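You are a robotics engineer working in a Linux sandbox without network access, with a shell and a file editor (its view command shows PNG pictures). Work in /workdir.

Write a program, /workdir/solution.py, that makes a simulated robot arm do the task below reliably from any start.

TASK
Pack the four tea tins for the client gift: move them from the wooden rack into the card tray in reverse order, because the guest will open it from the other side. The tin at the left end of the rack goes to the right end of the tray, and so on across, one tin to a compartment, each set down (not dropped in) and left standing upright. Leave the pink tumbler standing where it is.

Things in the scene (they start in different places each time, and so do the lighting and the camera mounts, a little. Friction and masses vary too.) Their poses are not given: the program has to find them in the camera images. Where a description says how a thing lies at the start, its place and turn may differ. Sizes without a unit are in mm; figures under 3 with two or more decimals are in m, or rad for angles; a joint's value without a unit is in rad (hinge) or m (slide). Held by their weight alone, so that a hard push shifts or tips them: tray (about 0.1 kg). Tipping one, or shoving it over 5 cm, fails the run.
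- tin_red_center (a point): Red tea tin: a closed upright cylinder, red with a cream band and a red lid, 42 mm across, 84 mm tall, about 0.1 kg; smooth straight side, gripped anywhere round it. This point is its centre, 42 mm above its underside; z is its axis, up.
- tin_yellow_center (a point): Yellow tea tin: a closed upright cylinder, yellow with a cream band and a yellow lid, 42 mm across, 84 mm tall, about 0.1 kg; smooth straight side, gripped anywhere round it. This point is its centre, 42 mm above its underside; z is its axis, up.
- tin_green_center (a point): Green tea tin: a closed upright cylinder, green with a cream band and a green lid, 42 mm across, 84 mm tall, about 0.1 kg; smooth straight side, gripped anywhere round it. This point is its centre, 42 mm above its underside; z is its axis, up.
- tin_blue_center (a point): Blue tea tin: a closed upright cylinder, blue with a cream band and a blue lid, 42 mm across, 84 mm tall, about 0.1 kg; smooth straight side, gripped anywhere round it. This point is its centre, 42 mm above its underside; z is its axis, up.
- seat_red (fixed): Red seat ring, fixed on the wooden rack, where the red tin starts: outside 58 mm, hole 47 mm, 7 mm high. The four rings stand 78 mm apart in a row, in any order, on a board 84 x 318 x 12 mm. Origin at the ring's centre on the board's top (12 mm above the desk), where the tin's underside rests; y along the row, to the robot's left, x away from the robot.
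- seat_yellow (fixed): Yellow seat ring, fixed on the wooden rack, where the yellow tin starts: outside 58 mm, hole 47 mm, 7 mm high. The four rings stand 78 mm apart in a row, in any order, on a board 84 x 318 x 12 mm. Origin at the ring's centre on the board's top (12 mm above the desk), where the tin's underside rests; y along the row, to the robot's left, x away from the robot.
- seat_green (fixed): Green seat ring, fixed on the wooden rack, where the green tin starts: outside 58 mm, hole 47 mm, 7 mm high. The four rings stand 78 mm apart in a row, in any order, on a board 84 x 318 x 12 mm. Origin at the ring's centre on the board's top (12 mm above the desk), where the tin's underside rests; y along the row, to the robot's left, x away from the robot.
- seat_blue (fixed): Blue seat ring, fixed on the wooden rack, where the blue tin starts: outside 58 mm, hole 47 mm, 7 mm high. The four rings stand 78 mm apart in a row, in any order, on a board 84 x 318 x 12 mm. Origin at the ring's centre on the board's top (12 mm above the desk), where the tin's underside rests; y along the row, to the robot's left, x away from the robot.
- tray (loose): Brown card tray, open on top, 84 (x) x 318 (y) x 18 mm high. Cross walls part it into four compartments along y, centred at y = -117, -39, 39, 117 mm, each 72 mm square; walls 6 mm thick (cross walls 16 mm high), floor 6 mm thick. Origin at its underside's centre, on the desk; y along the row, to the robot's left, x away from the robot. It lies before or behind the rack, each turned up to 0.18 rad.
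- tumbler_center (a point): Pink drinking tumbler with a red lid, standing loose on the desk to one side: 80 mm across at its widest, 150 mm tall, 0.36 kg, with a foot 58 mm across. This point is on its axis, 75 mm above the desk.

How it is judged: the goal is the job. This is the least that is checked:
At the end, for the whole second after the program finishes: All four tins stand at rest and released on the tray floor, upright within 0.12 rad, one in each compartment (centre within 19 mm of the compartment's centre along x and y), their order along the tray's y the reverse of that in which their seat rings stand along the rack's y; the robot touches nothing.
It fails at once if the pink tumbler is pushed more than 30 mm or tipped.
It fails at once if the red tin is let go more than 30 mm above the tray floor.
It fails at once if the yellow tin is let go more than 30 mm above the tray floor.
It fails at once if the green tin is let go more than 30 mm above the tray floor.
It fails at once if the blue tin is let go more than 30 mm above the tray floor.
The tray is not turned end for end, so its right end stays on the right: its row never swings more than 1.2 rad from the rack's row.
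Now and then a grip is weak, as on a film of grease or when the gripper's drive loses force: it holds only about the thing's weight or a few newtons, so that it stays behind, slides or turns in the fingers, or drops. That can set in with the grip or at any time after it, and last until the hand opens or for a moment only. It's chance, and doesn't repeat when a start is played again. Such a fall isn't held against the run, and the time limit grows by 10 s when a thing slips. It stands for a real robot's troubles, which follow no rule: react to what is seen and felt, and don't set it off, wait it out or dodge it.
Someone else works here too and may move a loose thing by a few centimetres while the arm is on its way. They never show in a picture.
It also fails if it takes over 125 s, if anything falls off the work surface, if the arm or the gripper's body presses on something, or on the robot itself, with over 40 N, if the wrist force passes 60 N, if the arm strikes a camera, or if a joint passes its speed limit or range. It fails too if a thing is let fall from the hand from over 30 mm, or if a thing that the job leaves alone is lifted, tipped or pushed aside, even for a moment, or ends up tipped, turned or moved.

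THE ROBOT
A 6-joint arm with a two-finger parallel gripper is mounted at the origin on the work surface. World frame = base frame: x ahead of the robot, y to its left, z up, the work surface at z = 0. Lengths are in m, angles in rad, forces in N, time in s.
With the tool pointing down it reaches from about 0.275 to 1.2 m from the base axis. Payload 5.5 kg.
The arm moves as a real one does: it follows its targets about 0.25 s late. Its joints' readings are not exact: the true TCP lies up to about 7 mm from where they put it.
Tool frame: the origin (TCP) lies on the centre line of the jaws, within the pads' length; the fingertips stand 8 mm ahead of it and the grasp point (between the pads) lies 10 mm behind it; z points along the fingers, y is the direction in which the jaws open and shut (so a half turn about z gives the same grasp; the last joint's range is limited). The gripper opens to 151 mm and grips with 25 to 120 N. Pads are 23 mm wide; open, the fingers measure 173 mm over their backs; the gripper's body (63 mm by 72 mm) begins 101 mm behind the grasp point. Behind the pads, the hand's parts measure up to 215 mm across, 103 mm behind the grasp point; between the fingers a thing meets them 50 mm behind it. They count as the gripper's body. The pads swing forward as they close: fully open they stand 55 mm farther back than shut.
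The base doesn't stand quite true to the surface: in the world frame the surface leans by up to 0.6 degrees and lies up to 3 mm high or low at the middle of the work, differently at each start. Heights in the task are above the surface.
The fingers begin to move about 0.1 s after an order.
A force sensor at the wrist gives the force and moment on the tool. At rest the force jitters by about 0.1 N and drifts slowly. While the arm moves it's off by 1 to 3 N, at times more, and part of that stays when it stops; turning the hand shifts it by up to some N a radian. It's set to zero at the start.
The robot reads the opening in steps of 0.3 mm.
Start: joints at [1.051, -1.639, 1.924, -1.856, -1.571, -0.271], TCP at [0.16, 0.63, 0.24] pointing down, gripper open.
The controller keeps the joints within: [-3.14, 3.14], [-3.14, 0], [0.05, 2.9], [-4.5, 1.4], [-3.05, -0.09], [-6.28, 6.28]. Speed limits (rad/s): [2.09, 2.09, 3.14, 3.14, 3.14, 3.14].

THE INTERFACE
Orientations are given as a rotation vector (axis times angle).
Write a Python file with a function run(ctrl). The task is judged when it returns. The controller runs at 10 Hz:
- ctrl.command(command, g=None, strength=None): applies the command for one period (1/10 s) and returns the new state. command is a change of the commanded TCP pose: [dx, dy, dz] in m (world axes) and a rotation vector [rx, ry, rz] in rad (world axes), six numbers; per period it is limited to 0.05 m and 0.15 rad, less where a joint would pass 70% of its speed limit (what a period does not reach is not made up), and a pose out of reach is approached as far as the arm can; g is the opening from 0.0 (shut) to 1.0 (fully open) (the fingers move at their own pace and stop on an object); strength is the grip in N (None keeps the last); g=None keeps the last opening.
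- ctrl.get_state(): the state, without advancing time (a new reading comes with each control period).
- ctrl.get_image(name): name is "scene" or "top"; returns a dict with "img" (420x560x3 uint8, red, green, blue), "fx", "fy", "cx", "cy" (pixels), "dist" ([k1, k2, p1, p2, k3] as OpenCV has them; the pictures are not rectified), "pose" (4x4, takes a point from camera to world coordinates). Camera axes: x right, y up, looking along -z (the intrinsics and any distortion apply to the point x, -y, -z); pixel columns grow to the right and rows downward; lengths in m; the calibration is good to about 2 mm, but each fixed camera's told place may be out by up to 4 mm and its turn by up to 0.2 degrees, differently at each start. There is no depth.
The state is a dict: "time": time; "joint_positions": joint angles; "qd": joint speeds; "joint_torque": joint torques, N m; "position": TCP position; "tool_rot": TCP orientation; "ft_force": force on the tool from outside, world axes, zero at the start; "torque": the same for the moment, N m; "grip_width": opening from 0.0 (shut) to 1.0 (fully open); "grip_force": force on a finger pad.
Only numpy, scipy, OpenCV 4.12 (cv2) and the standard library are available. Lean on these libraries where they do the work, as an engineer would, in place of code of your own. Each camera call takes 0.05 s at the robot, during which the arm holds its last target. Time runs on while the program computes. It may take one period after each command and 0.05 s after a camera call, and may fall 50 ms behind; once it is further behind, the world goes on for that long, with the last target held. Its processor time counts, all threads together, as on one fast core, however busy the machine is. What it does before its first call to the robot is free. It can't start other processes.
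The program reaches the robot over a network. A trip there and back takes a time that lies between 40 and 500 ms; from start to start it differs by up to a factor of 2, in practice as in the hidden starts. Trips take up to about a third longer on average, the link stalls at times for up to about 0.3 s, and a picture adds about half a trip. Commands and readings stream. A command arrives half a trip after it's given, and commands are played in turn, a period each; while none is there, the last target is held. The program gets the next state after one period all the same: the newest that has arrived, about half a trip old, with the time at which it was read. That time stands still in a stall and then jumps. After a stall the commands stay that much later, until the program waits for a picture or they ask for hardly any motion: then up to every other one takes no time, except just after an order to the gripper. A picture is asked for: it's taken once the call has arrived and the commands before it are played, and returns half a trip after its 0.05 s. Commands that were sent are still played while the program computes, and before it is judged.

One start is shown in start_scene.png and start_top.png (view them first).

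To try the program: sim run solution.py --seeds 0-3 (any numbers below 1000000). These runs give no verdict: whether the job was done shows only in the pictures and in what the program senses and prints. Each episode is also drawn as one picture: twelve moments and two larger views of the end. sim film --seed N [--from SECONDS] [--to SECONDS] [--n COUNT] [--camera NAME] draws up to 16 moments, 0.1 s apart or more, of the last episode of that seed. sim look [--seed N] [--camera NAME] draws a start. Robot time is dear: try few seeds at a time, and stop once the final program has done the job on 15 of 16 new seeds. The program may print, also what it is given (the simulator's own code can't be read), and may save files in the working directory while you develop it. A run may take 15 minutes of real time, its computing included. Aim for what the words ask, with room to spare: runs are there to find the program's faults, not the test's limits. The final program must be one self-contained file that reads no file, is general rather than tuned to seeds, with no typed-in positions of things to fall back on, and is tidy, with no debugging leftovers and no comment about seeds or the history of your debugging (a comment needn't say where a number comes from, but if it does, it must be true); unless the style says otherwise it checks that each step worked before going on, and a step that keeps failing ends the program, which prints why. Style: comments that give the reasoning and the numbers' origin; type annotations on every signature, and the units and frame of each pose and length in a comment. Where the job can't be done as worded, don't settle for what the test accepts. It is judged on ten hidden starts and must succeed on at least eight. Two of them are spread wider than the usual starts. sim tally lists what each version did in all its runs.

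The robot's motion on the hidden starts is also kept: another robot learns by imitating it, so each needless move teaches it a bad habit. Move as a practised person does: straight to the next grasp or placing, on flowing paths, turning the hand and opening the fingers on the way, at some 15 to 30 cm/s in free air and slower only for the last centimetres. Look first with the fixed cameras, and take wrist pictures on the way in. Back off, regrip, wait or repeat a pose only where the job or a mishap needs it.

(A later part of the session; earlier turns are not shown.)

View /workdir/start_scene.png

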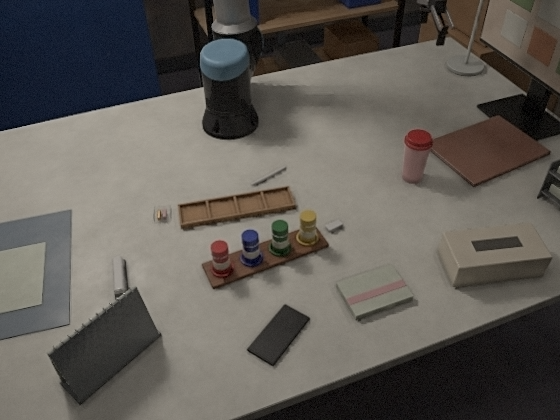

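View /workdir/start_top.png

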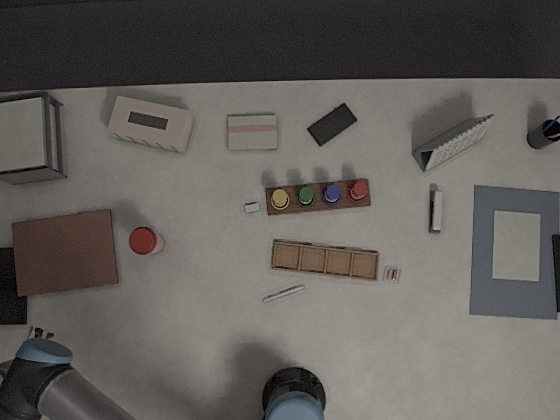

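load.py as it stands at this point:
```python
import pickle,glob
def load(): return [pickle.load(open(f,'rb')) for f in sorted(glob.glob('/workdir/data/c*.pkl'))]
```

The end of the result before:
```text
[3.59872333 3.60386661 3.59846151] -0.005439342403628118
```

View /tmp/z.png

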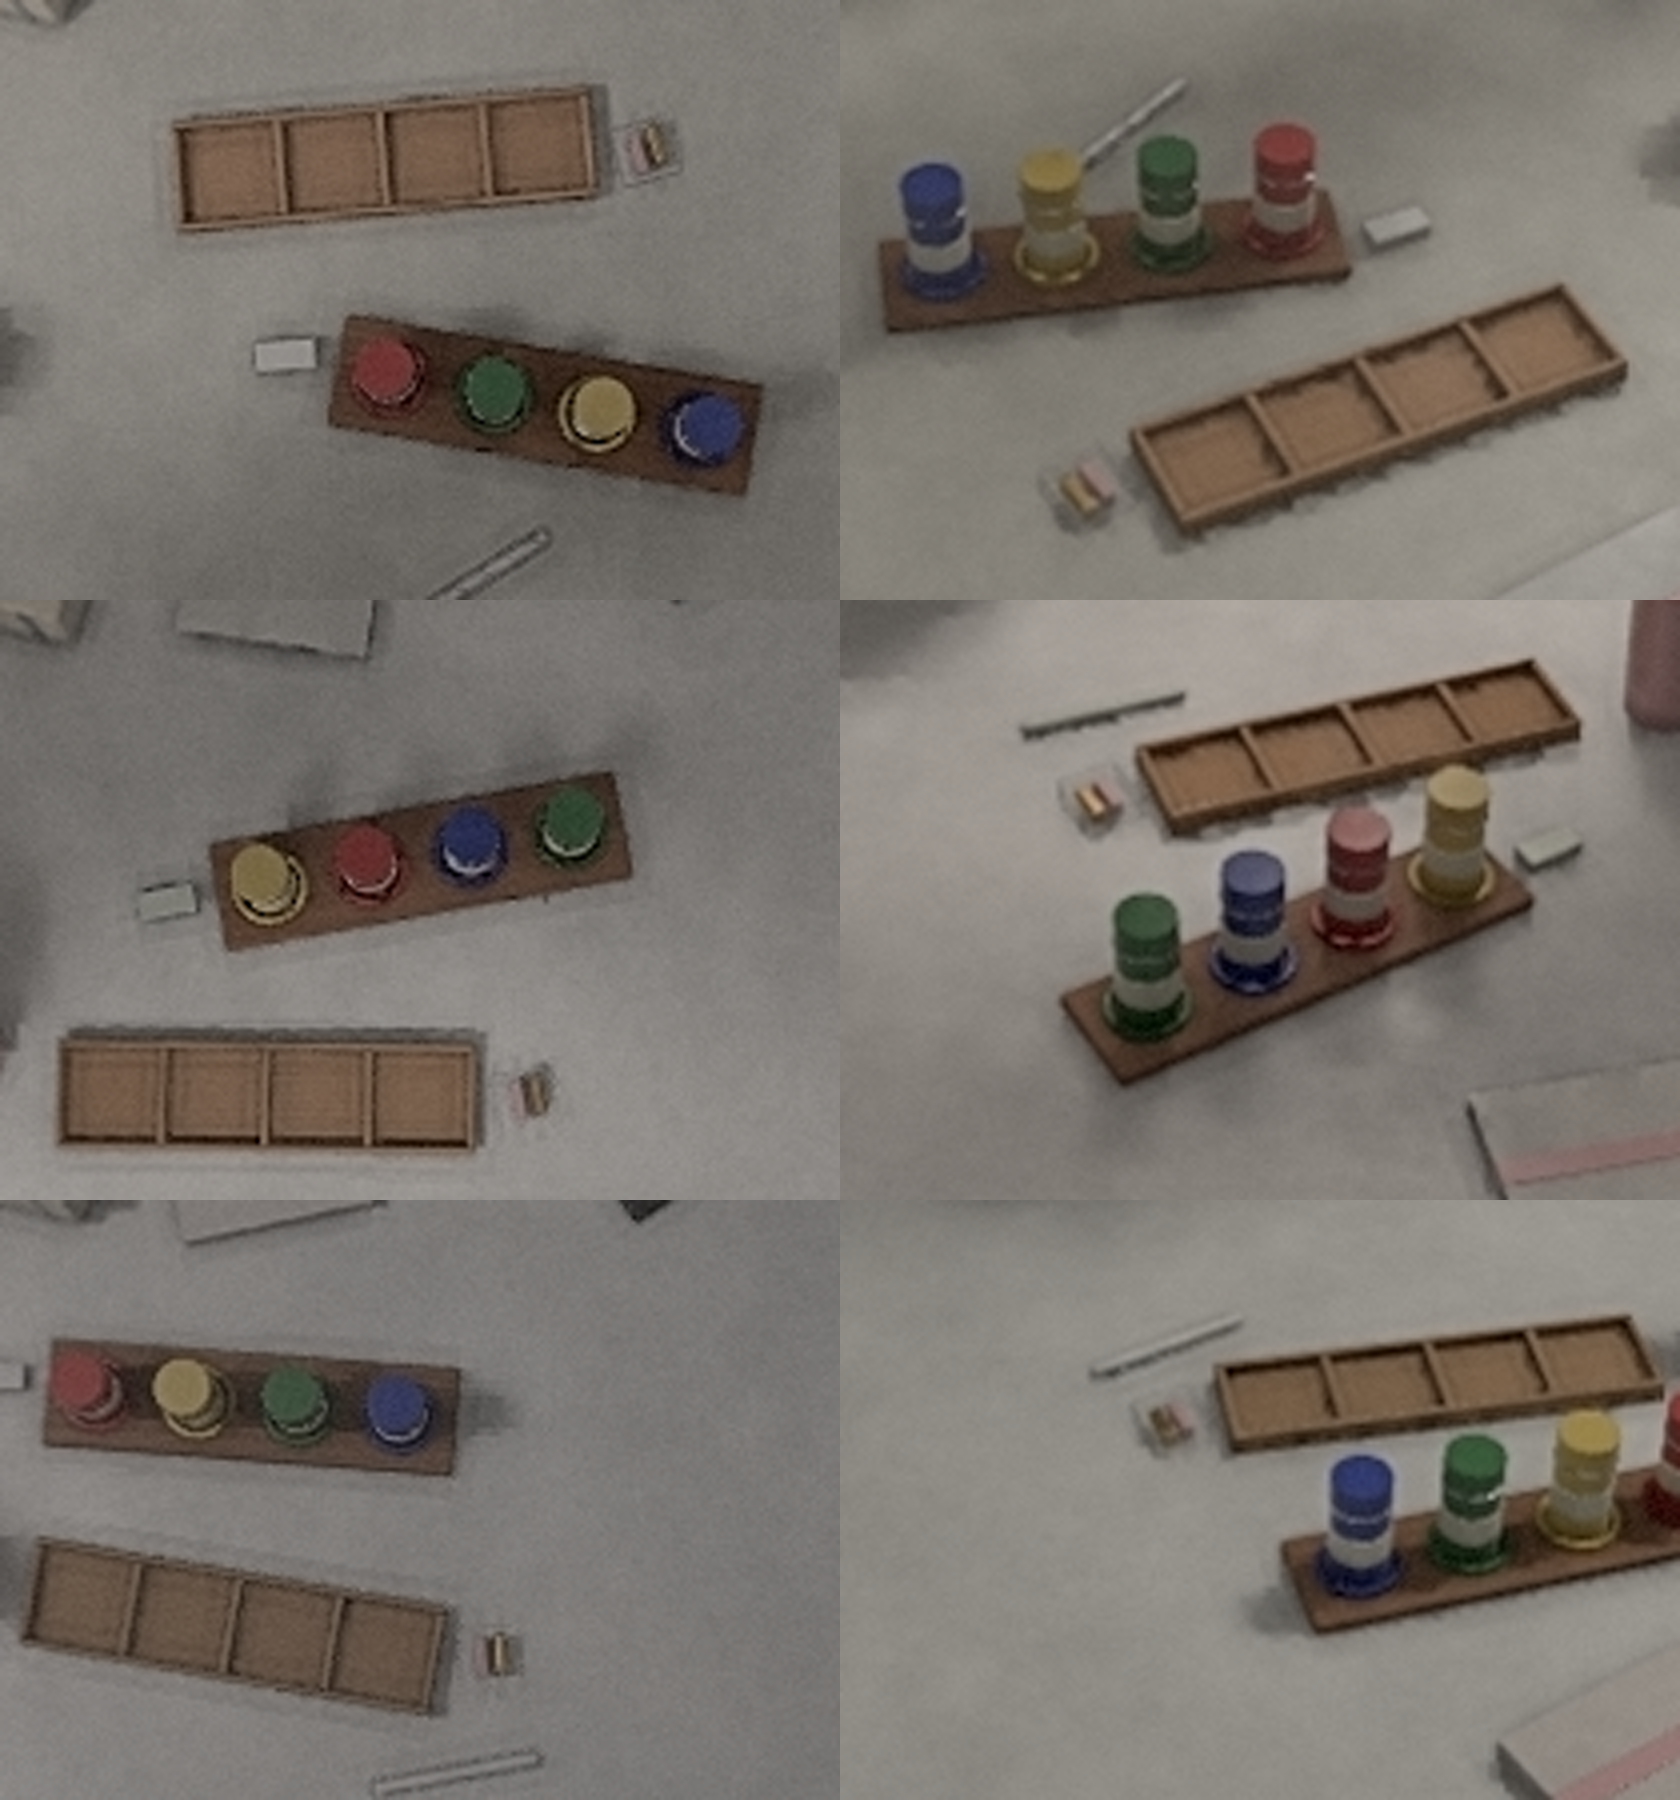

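```bash
cd /workdir; python3 - <<'E'
from load import *
import cv2,numpy as np
D=load()
rows=[];H=np.zeros((180,256))
for j in (0,1):
  H=np.zeros((256,720))
  for d in D:
    im=d[1][j][1]['img'].astype(np.float32)
    c=im[150:330,120:440].reshape(-1,3); w=np.median(c/ c.sum(1,keepdims=True).clip(1),axis=0)*3
    im=im/w
    hsv=cv2.cvtColor(cv2.GaussianBlur(im,(0,0),0.7)/255,cv2.COLOR_RGB2HSV)[140:300,150:420]
    h=((hsv[...,0]+60)%360*2).astype(int).clip(0,719);s=(hsv[...,1]*255).astype(int).clip(0,255)
    np.add.at(H,(255-s,h),1)
    if j==0: print(w.round(3), np.median(c), d[1][0][1]['pose'][:3,3].round(3),d[1][1][1]['pose'][:3,3].round(3))
  v=cv2.applyColorMap((np.log1p(H)/np.log(100)*255).clip(0,255).astype(np.uint8),cv2.COLORMAP_INFERNO)
  v=cv2.resize(v,None,fx=2,fy=2,interpolation=0)
  for a in range(-60,300,20): cv2.line(v,((a+60)*4,0),((a+60)*4,512),(80,80,80)); cv2.putText(v,str(a),((a+60)*4,12),0,.45,(255,255,255))
  for s in range(1,10): cv2.line(v,(0,int(512-s*51.2)),(1440,int(512-s*51.2)),(60,60,60))
  rows.append(v)
cv2.imwrite('/tmp/z.png',np.vstack(rows))
E
```

View /tmp/z.png

```text
[1.037 1.003 0.959] 114.0 [ 0.38  -0.006  1.449] [ 1.474 -0.343  1.036]
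[1.025 1.    0.975] 120.0 [0.377 0.013 1.471] [ 1.484 -0.359  0.991]
[1.025 0.993 0.981] 122.0 [0.372 0.02  1.472] [ 1.492 -0.34   1.022]
[1.021 1.004 0.974] 120.0 [0.374 0.012 1.46 ] [ 1.479 -0.36   1.018]
[1.033 1.005 0.961] 115.0 [0.373 0.009 1.47 ] [ 1.482 -0.352  1.03 ]
[1.043 0.987 0.969] 125.0 [0.374 0.002 1.478] [ 1.496 -0.321  1.02 ]
[1.029 0.997 0.973] 119.0 [ 0.355 -0.008  1.454] [ 1.464 -0.364  1.   ]
[1.026 0.995 0.978] 126.0 [ 0.412 -0.004  1.465] [ 1.482 -0.347  1.023]
[1.033 1.009 0.958] 124.0 [0.401 0.023 1.464] [ 1.509 -0.339  0.994]
[1.049 1.006 0.944] 116.0 [0.383 0.016 1.473] [ 1.489 -0.328  1.003]
[1.037 1.    0.963] 114.0 [ 4.110e-01 -1.000e-03  1.482e+00] [ 1.484 -0.338  1.014]
[1.037 1.007 0.956] 128.0 [0.366 0.009 1.476] [ 1.465 -0.318  1.024]
[1.02  0.997 0.983] 120.0 [0.407 0.005 1.475] [ 1.505 -0.341  1.019]
[1.018 1.007 0.975] 118.0 [0.375 0.026 1.463] [ 1.474 -0.328  1.042]
[1.025 0.994 0.98 ] 117.0 [0.389 0.016 1.465] [ 1.488 -0.345  1.022]
[1.023 0.997 0.979] 118.0 [0.368 0.006 1.471] [ 1.474 -0.37   1.005]
```

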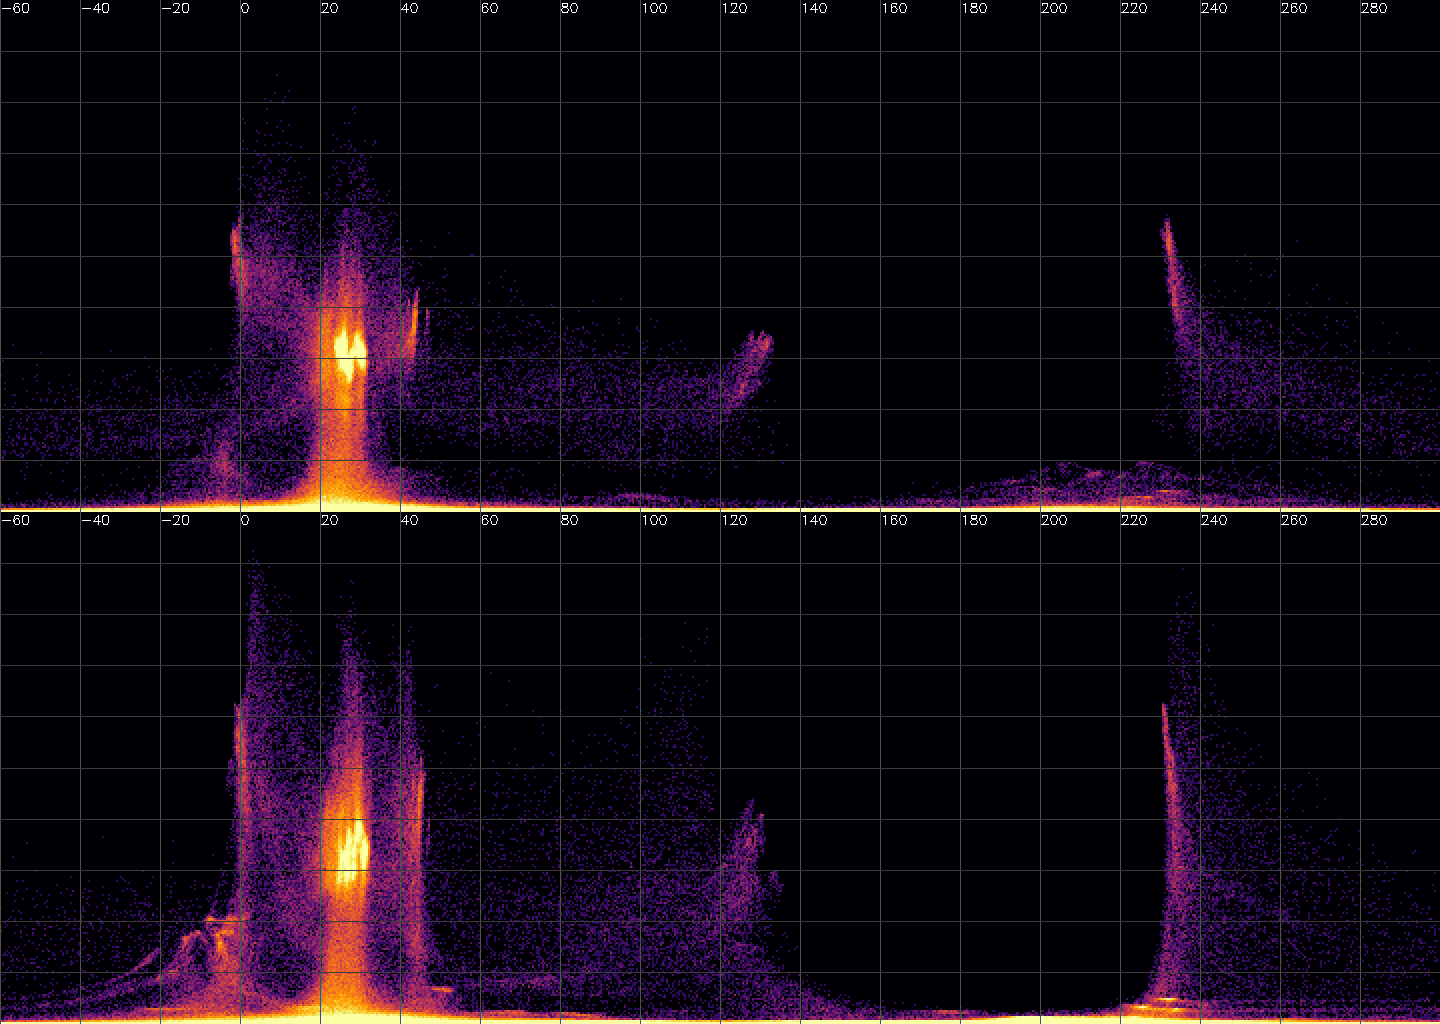

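```bash
cd /workdir; cat > vis.py <<'E'
from __future__ import annotations
from dataclasses import dataclass
import cv2
import numpy as np
from numpy.typing import NDArray
from scipy.optimize import least_squares, linear_sum_assignment, minimize
Array = NDArray[np.float64]
TIN_R,TIN_H=0.021,0.084
BOX_X,BOX_Y=0.084,0.318
RACK_H,TRAY_H=0.012,0.018
SLOT_Y=np.array([0.117,0.039,-0.039,-0.117])
HUES={"red":(-2,13),"yellow":(47,10),"green":(125,45),"blue":(235,30),"brown":(25,12),"pink":(-8,14)}
COLOURS=("red","yellow","green","blue")
def ramp(x,lo,hi): return np.clip((x-lo)/(hi-lo),0,1)
class Camera:
    def __init__(s,shot):
        s.K=np.array([[shot['fx'],0,shot['cx']],[0,shot['fy'],shot['cy']],[0,0,1]])
        h,w=shot['img'].shape[:2]
        s.maps=cv2.initUndistortRectifyMap(s.K,np.asarray(shot['dist']),None,s.K,(w,h),cv2.CV_32FC1)
        pose=np.asarray(shot['pose'])
        s.R=(pose[:3,:3]*[1,-1,-1]).T; s.eye=pose[:3,3].copy()
        im=cv2.remap(shot['img'],*s.maps,cv2.INTER_LINEAR).astype(np.float32)
        g=np.stack(np.meshgrid(np.linspace(.25,.9,30),np.linspace(-.5,.5,40),[0]),-1).reshape(-1,3)
        desk=np.median(sample(im,s.project(g)),axis=0)
        s.gain=(0.5/desk).astype(np.float32)
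    def project(s,p):
        q=(p-s.eye)@(s.K@s.R).T
        return q[...,:2]/q[...,2:]
def sample(m,uv):
    u=uv.astype(np.float32)
    r=cv2.remap(m,u.reshape(-1,u.shape[-2],2),None,cv2.INTER_LINEAR)
    return r.reshape(uv.shape[:-1]+m.shape[2:])
class View:
    def __init__(s,cam,img):
        s.cam=cam
        s.rgb=cv2.remap(img,*cam.maps,cv2.INTER_LINEAR).astype(np.float32)*cam.gain
        s.h,s.s,s.v=cv2.split(cv2.cvtColor(s.rgb,cv2.COLOR_RGB2HSV))
        s.c={}
    def colour(s,n):
        if n not in s.c:
            h0,hw=HUES[n]
            d=np.abs((s.h-h0+180)%360-180)
            lo,hi={'brown':(.04,.26),'yellow':(.15,.27),'pink':(.05,.15)}.get(n,(.08,.22))
            s.c[n]=ramp(d,hw+3,hw-3)*ramp(s.s,lo,hi)*ramp(s.s*s.v,.01,.03)
        return s.c[n]
@dataclass
class Box:
    x:float;y:float;yaw:float;h:float
    def world(s,p):
        c,n=np.cos(s.yaw),np.sin(s.yaw)
        return p@np.array([[c,n,0],[-n,c,0],[0,0,1]])+[s.x,s.y,0]
    def corners(s): return np.array([[a*BOX_X/2,b*BOX_Y/2,z] for a in(-1,1) for b in(-1,1) for z in (0,s.h)])
def search_box(views,maps,centre,half,yaws,h):
    cell=.004
    nx,ny=[int(v/cell) for v in (half[0]+.07,half[1]+.19)]
    best=(-9,None)
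    for yaw in yaws:
        f=Box(*centre,yaw,h)
        o,ex,ey=f.world(np.array([[-nx*cell,-ny*cell,h/2],[(1-nx)*cell,-ny*cell,h/2],[-nx*cell,(1-ny)*cell,h/2]]))
        plan=0
        for v,m in zip(views,maps):
            H=v.cam.K@v.cam.R@np.column_stack([ex-o,ey-o,o-v.cam.eye])
            plan=np.maximum(plan,cv2.warpPerspective(m,H,(2*nx+1,2*ny+1),flags=cv2.INTER_LINEAR|cv2.WARP_INVERSE_MAP))
        a=(21,79);b=(29,87)
        i=cv2.boxFilter(plan,-1,a,normalize=False,borderType=cv2.BORDER_CONSTANT);w=cv2.boxFilter(plan,-1,b,normalize=False,borderType=cv2.BORDER_CONSTANT)
        sc=i/np.prod(a)-(w-i)/(np.prod(b)-np.prod(a))
        _,m,_,(u,v)=cv2.minMaxLoc(sc)
        if m>best[0]:
            p=o+u*(ex-o)+v*(ey-o); best=(m,Box(p[0],p[1],yaw,h))
    return best
def edges(view,m,box,reach):
    C=box.corners(); uv=view.cam.project(box.world(C))
    hull=cv2.convexHull(uv.astype(np.float32),returnPoints=False).ravel()
    P=[];N=[]
    for i,j in zip(hull,np.roll(hull,-1)):
        n=int(np.linalg.norm(C[j]-C[i])/.007)
        if n<5: continue
        d=uv[j]-uv[i]; nr=np.array([d[1],-d[0]])/np.linalg.norm(d)
        nr*=np.sign(nr@(uv[i]-uv.mean(0)))
        P.append(np.linspace(C[i],C[j],n+2)[1:-1]);N.append(np.tile(nr,(n,1)))
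    P=np.vstack(P);N=np.vstack(N);U=view.cam.project(box.world(P))
    t=np.arange(-reach-3,reach+3.01,.25)
    rays=U[:,None]+t[:,None]*N[:,None]
    ins=sample(m,rays); col=sample(ramp(view.s,.04,.26),rays)
    k=12
    I=np.lib.stride_tricks.sliding_window_view(ins,k,1).mean(-1);O=np.lib.stride_tricks.sliding_window_view(col,k,1).mean(-1)
    step=I[:,:-k-1]-O[:,k+1:]
    j=step.argmax(1); ok=(step.max(1)>.5)&(j>0)&(j<step.shape[1]-1)
    return P[ok],N[ok],rays[np.arange(len(P)),j+k][ok],len(P)
def fit_box(views,maps,box):
    for reach in (7,3):
        E=[edges(v,m,box,reach) for v,m in zip(views,maps)]
        def res(p):
            b=Box(*p,box.h)
            return np.concatenate([((v.cam.project(b.world(P))-U)*N).sum(1) for v,(P,N,U,_) in zip(views,E)])
        r=least_squares(res,[box.x,box.y,box.yaw],loss='soft_l1',f_scale=.5,x_scale=[.001,.001,.01],xtol=1e-5)
        box=Box(*r.x,box.h)
    return box,r.fun,sum(e[3] for e in E)
E
cat > t1.py <<'E'
from load import *
from vis import *
import time
np.set_printoptions(precision=1,suppress=True,linewidth=200)
D=load();ims=[]
for d in D:
    t0=time.process_time()
    V=[View(Camera(d[1][j][1]),d[1][j][1]['img']) for j in (0,1)]
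    m=np.maximum.reduce([V[0].colour(c) for c in COLOURS+('brown',)])
    B=[]
    for k in range(2):
        sc,b=search_box(V[:1],[m],(.6,0),(.3,.45),np.arange(-.48,.5,.04),.015)
        cv2.fillConvexPoly(m,cv2.convexHull(V[0].cam.project(b.world(b.corners())).astype(np.int32)),0)
        g=sum(sample(V[0].colour('green')+V[0].colour('blue'),V[0].cam.project(b.world(np.array([[0,y,.096] for y in SLOT_Y])))))
        b.h=RACK_H if g>1 else TRAY_H
        B.append((b.h,sc,b))
    s3=search_box(V[:1],[m],(.6,0),(.3,.45),np.arange(-.48,.5,.04),.015)[0]
    B.sort(key=lambda x:x[0]); line=f'{s3:.2f}'
    crop=[cv2.resize(v.rgb,None,fx=3,fy=3,interpolation=cv2.INTER_CUBIC) for v in V]
    for h,sc,b in B:
        F=[fit_box([v],[v.colour('brown')],b) for v in V]
        p=[np.array([f[0].x,f[0].y,f[0].yaw])*1000 for f in F]
        line+=f' | {sc:.2f} {p[0]} d{p[1]-p[0]} '+' '.join(f'{len(f[1])}/{f[2]} {np.median(f[1]):.2f} {f[1].std():.2f}' for f in F)
        for v,f,c in zip(V,F,crop):
            cv2.polylines(c,[cv2.convexHull(((v.cam.project(f[0].world(f[0].corners()))*3+1)*16).astype(np.int32))],True,(0,1,1),1,shift=4)
    print(line,round(time.process_time()-t0,2))
    ims.append(np.hstack([crop[0][400:900,450:1200],crop[1][450:950,550:1300]]))
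cv2.imwrite('/tmp/z.png',(np.vstack(ims[:3])[...,::-1]*255).clip(0,255))
E
python3 t1.py
```

View /tmp/z.png

```text
0.47 | 0.77 [ 462.6  -46.4 -176.7] d[-16.3   2.    5.9] 111/114 -0.47 0.27 87/114 0.02 0.37 | 0.82 [650.5  72.4  78.4] d[-13.5   3.7   7.6] 114/114 -0.25 0.22 114/114 0.24 0.31 0.28
0.47 | 0.77 [572.2  60.  160.8] d[ 6.2 -7.6  4.2] 103/114 -0.03 0.20 78/114 0.25 0.38 | 0.86 [395.6 178.3 -33.4] d[ 6.  -6.9  2.7] 114/114 -0.26 0.22 105/114 0.23 0.25 0.27
0.34 | 0.79 [ 473.1 -158.  -147.2] d[-3.6  3.2 10. ] 112/114 -0.26 0.28 87/114 0.23 0.39 | 0.86 [ 660.6  -74.1 -161.9] d[-3.5  2.4  9.6] 114/114 0.00 0.19 114/114 0.49 0.26 0.2
0.45 | 0.79 [625.7  90.9 -81.4] d[-1.3 -1.9 16.6] 92/114 0.02 0.30 79/114 0.22 0.34 | 0.85 [ 457.5  183.  -168.6] d[-1.6 -1.8 15.6] 114/114 -0.23 0.28 114/114 0.23 0.35 0.15
0.32 | 0.75 [653.4  27.4  30.5] d[1.  0.2 3.6] 94/114 -0.01 0.30 79/114 0.20 0.43 | 0.85 [ 471.3  -27.2 -121.6] d[ 6.9 -0.1  6.1] 113/114 -0.01 0.41 114/114 0.50 0.20 0.17
0.41 | 0.77 [ 468.3   51.2 -153.9] d[-7.9  3.6  4.9] 110/114 -0.26 0.24 82/114 0.22 0.34 | 0.83 [ 646.5   28.2 -117.7] d[-4.2  3.   1.4] 114/114 -0.02 0.36 114/114 0.50 0.21 0.16
0.33 | 0.77 [652.  -26.9 -95.9] d[-4.8  4.   2.5] 94/114 0.01 0.37 84/114 0.05 0.37 | 0.89 [473.6   8.2 117.6] d[-0.8  4.   6.8] 114/114 0.00 0.26 108/114 0.27 0.18 0.19
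0.39 | 0.75 [511.   34.2 -41.5] d[-0.1  1.9 -1.8] 114/114 -0.25 0.24 85/114 0.22 0.28 | 0.85 [702.5  92.7 -61.8] d[2.5 1.8 3.1] 114/114 0.25 0.27 114/114 0.48 0.16 0.15
0.47 | 0.77 [513.4  70.7 100.8] d[ 6.7 -0.2  1.8] 110/114 -0.24 0.25 80/114 0.26 0.53 | 0.82 [706.2 -62.7 -48.9] d[ 7.7 -1.9 -0. ] 114/114 -0.25 0.33 114/114 0.74 0.21 0.18
0.39 | 0.77 [663.1  84.2  99. ] d[-6.   1.6  3. ] 92/114 -0.00 0.34 74/114 0.25 0.40 | 0.84 [482.  -34.7 148.7] d[-5.3  1.7  2.4] 114/114 -0.03 0.27 114/114 0.25 0.16 0.17
0.42 | 0.74 [ 422.6 -148.4 -128.8] d[1.9 3.1 6.8] 105/114 -0.24 0.25 86/114 0.26 0.33 | 0.85 [ 598.4 -137.4  117.6] d[4.4 2.3 8.8] 114/114 0.01 0.30 114/114 0.51 0.22 0.16
0.32 | 0.80 [ 485.8   45.1 -167.9] d[ 4.5 -3.5  1.2] 111/114 -0.25 0.28 87/114 0.21 0.34 | 0.79 [ 667.2  114.2 -132. ] d[ 4.6 -4.  -1.3] 114/114 -0.38 0.46 114/114 0.25 0.16 0.19
0.32 | 0.74 [610.5 189.  -87.7] d[-4.  -0.8  3.5] 95/114 0.19 0.23 83/114 0.20 0.37 | 0.86 [ 441.8  201.9 -180.8] d[-2.2 -1.2  1.9] 114/114 0.12 0.22 108/114 0.30 0.36 0.17
0.38 | 0.79 [ 592.9    6.1 -118.2] d[ 3.3 -3.9 -1.8] 101/114 -0.23 0.29 85/114 0.26 0.40 | 0.85 [ 409.2  157.5 -140.3] d[ 9.1 -5.  -6.2] 114/114 -0.22 0.25 114/114 0.74 0.23 0.2
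0.39 | 0.78 [631.8 -93.1 129. ] d[-1.6  0.2  0.5] 92/114 -0.01 0.29 80/114 0.26 0.45 | 0.84 [ 449.1 -133.3   78.3] d[ 4.3 -2.1 -0.8] 112/114 -0.26 0.38 114/114 0.52 0.12 0.19
0.40 | 0.76 [ 453.   117.2 -163.3] d[ 4.  -1.3  8.4] 107/114 -0.01 0.28 84/114 0.24 0.38 | 0.85 [632.3 -13.5 -56. ] d[ 7.1 -4.1  7. ] 114/114 0.25 0.22 114/114 0.46 0.16 0.16
[ WARN:0@3.271] global loadsave.cpp:1063 imwrite_ Unsupported depth image for selected encoder is fallbacked to CV_8U.
```

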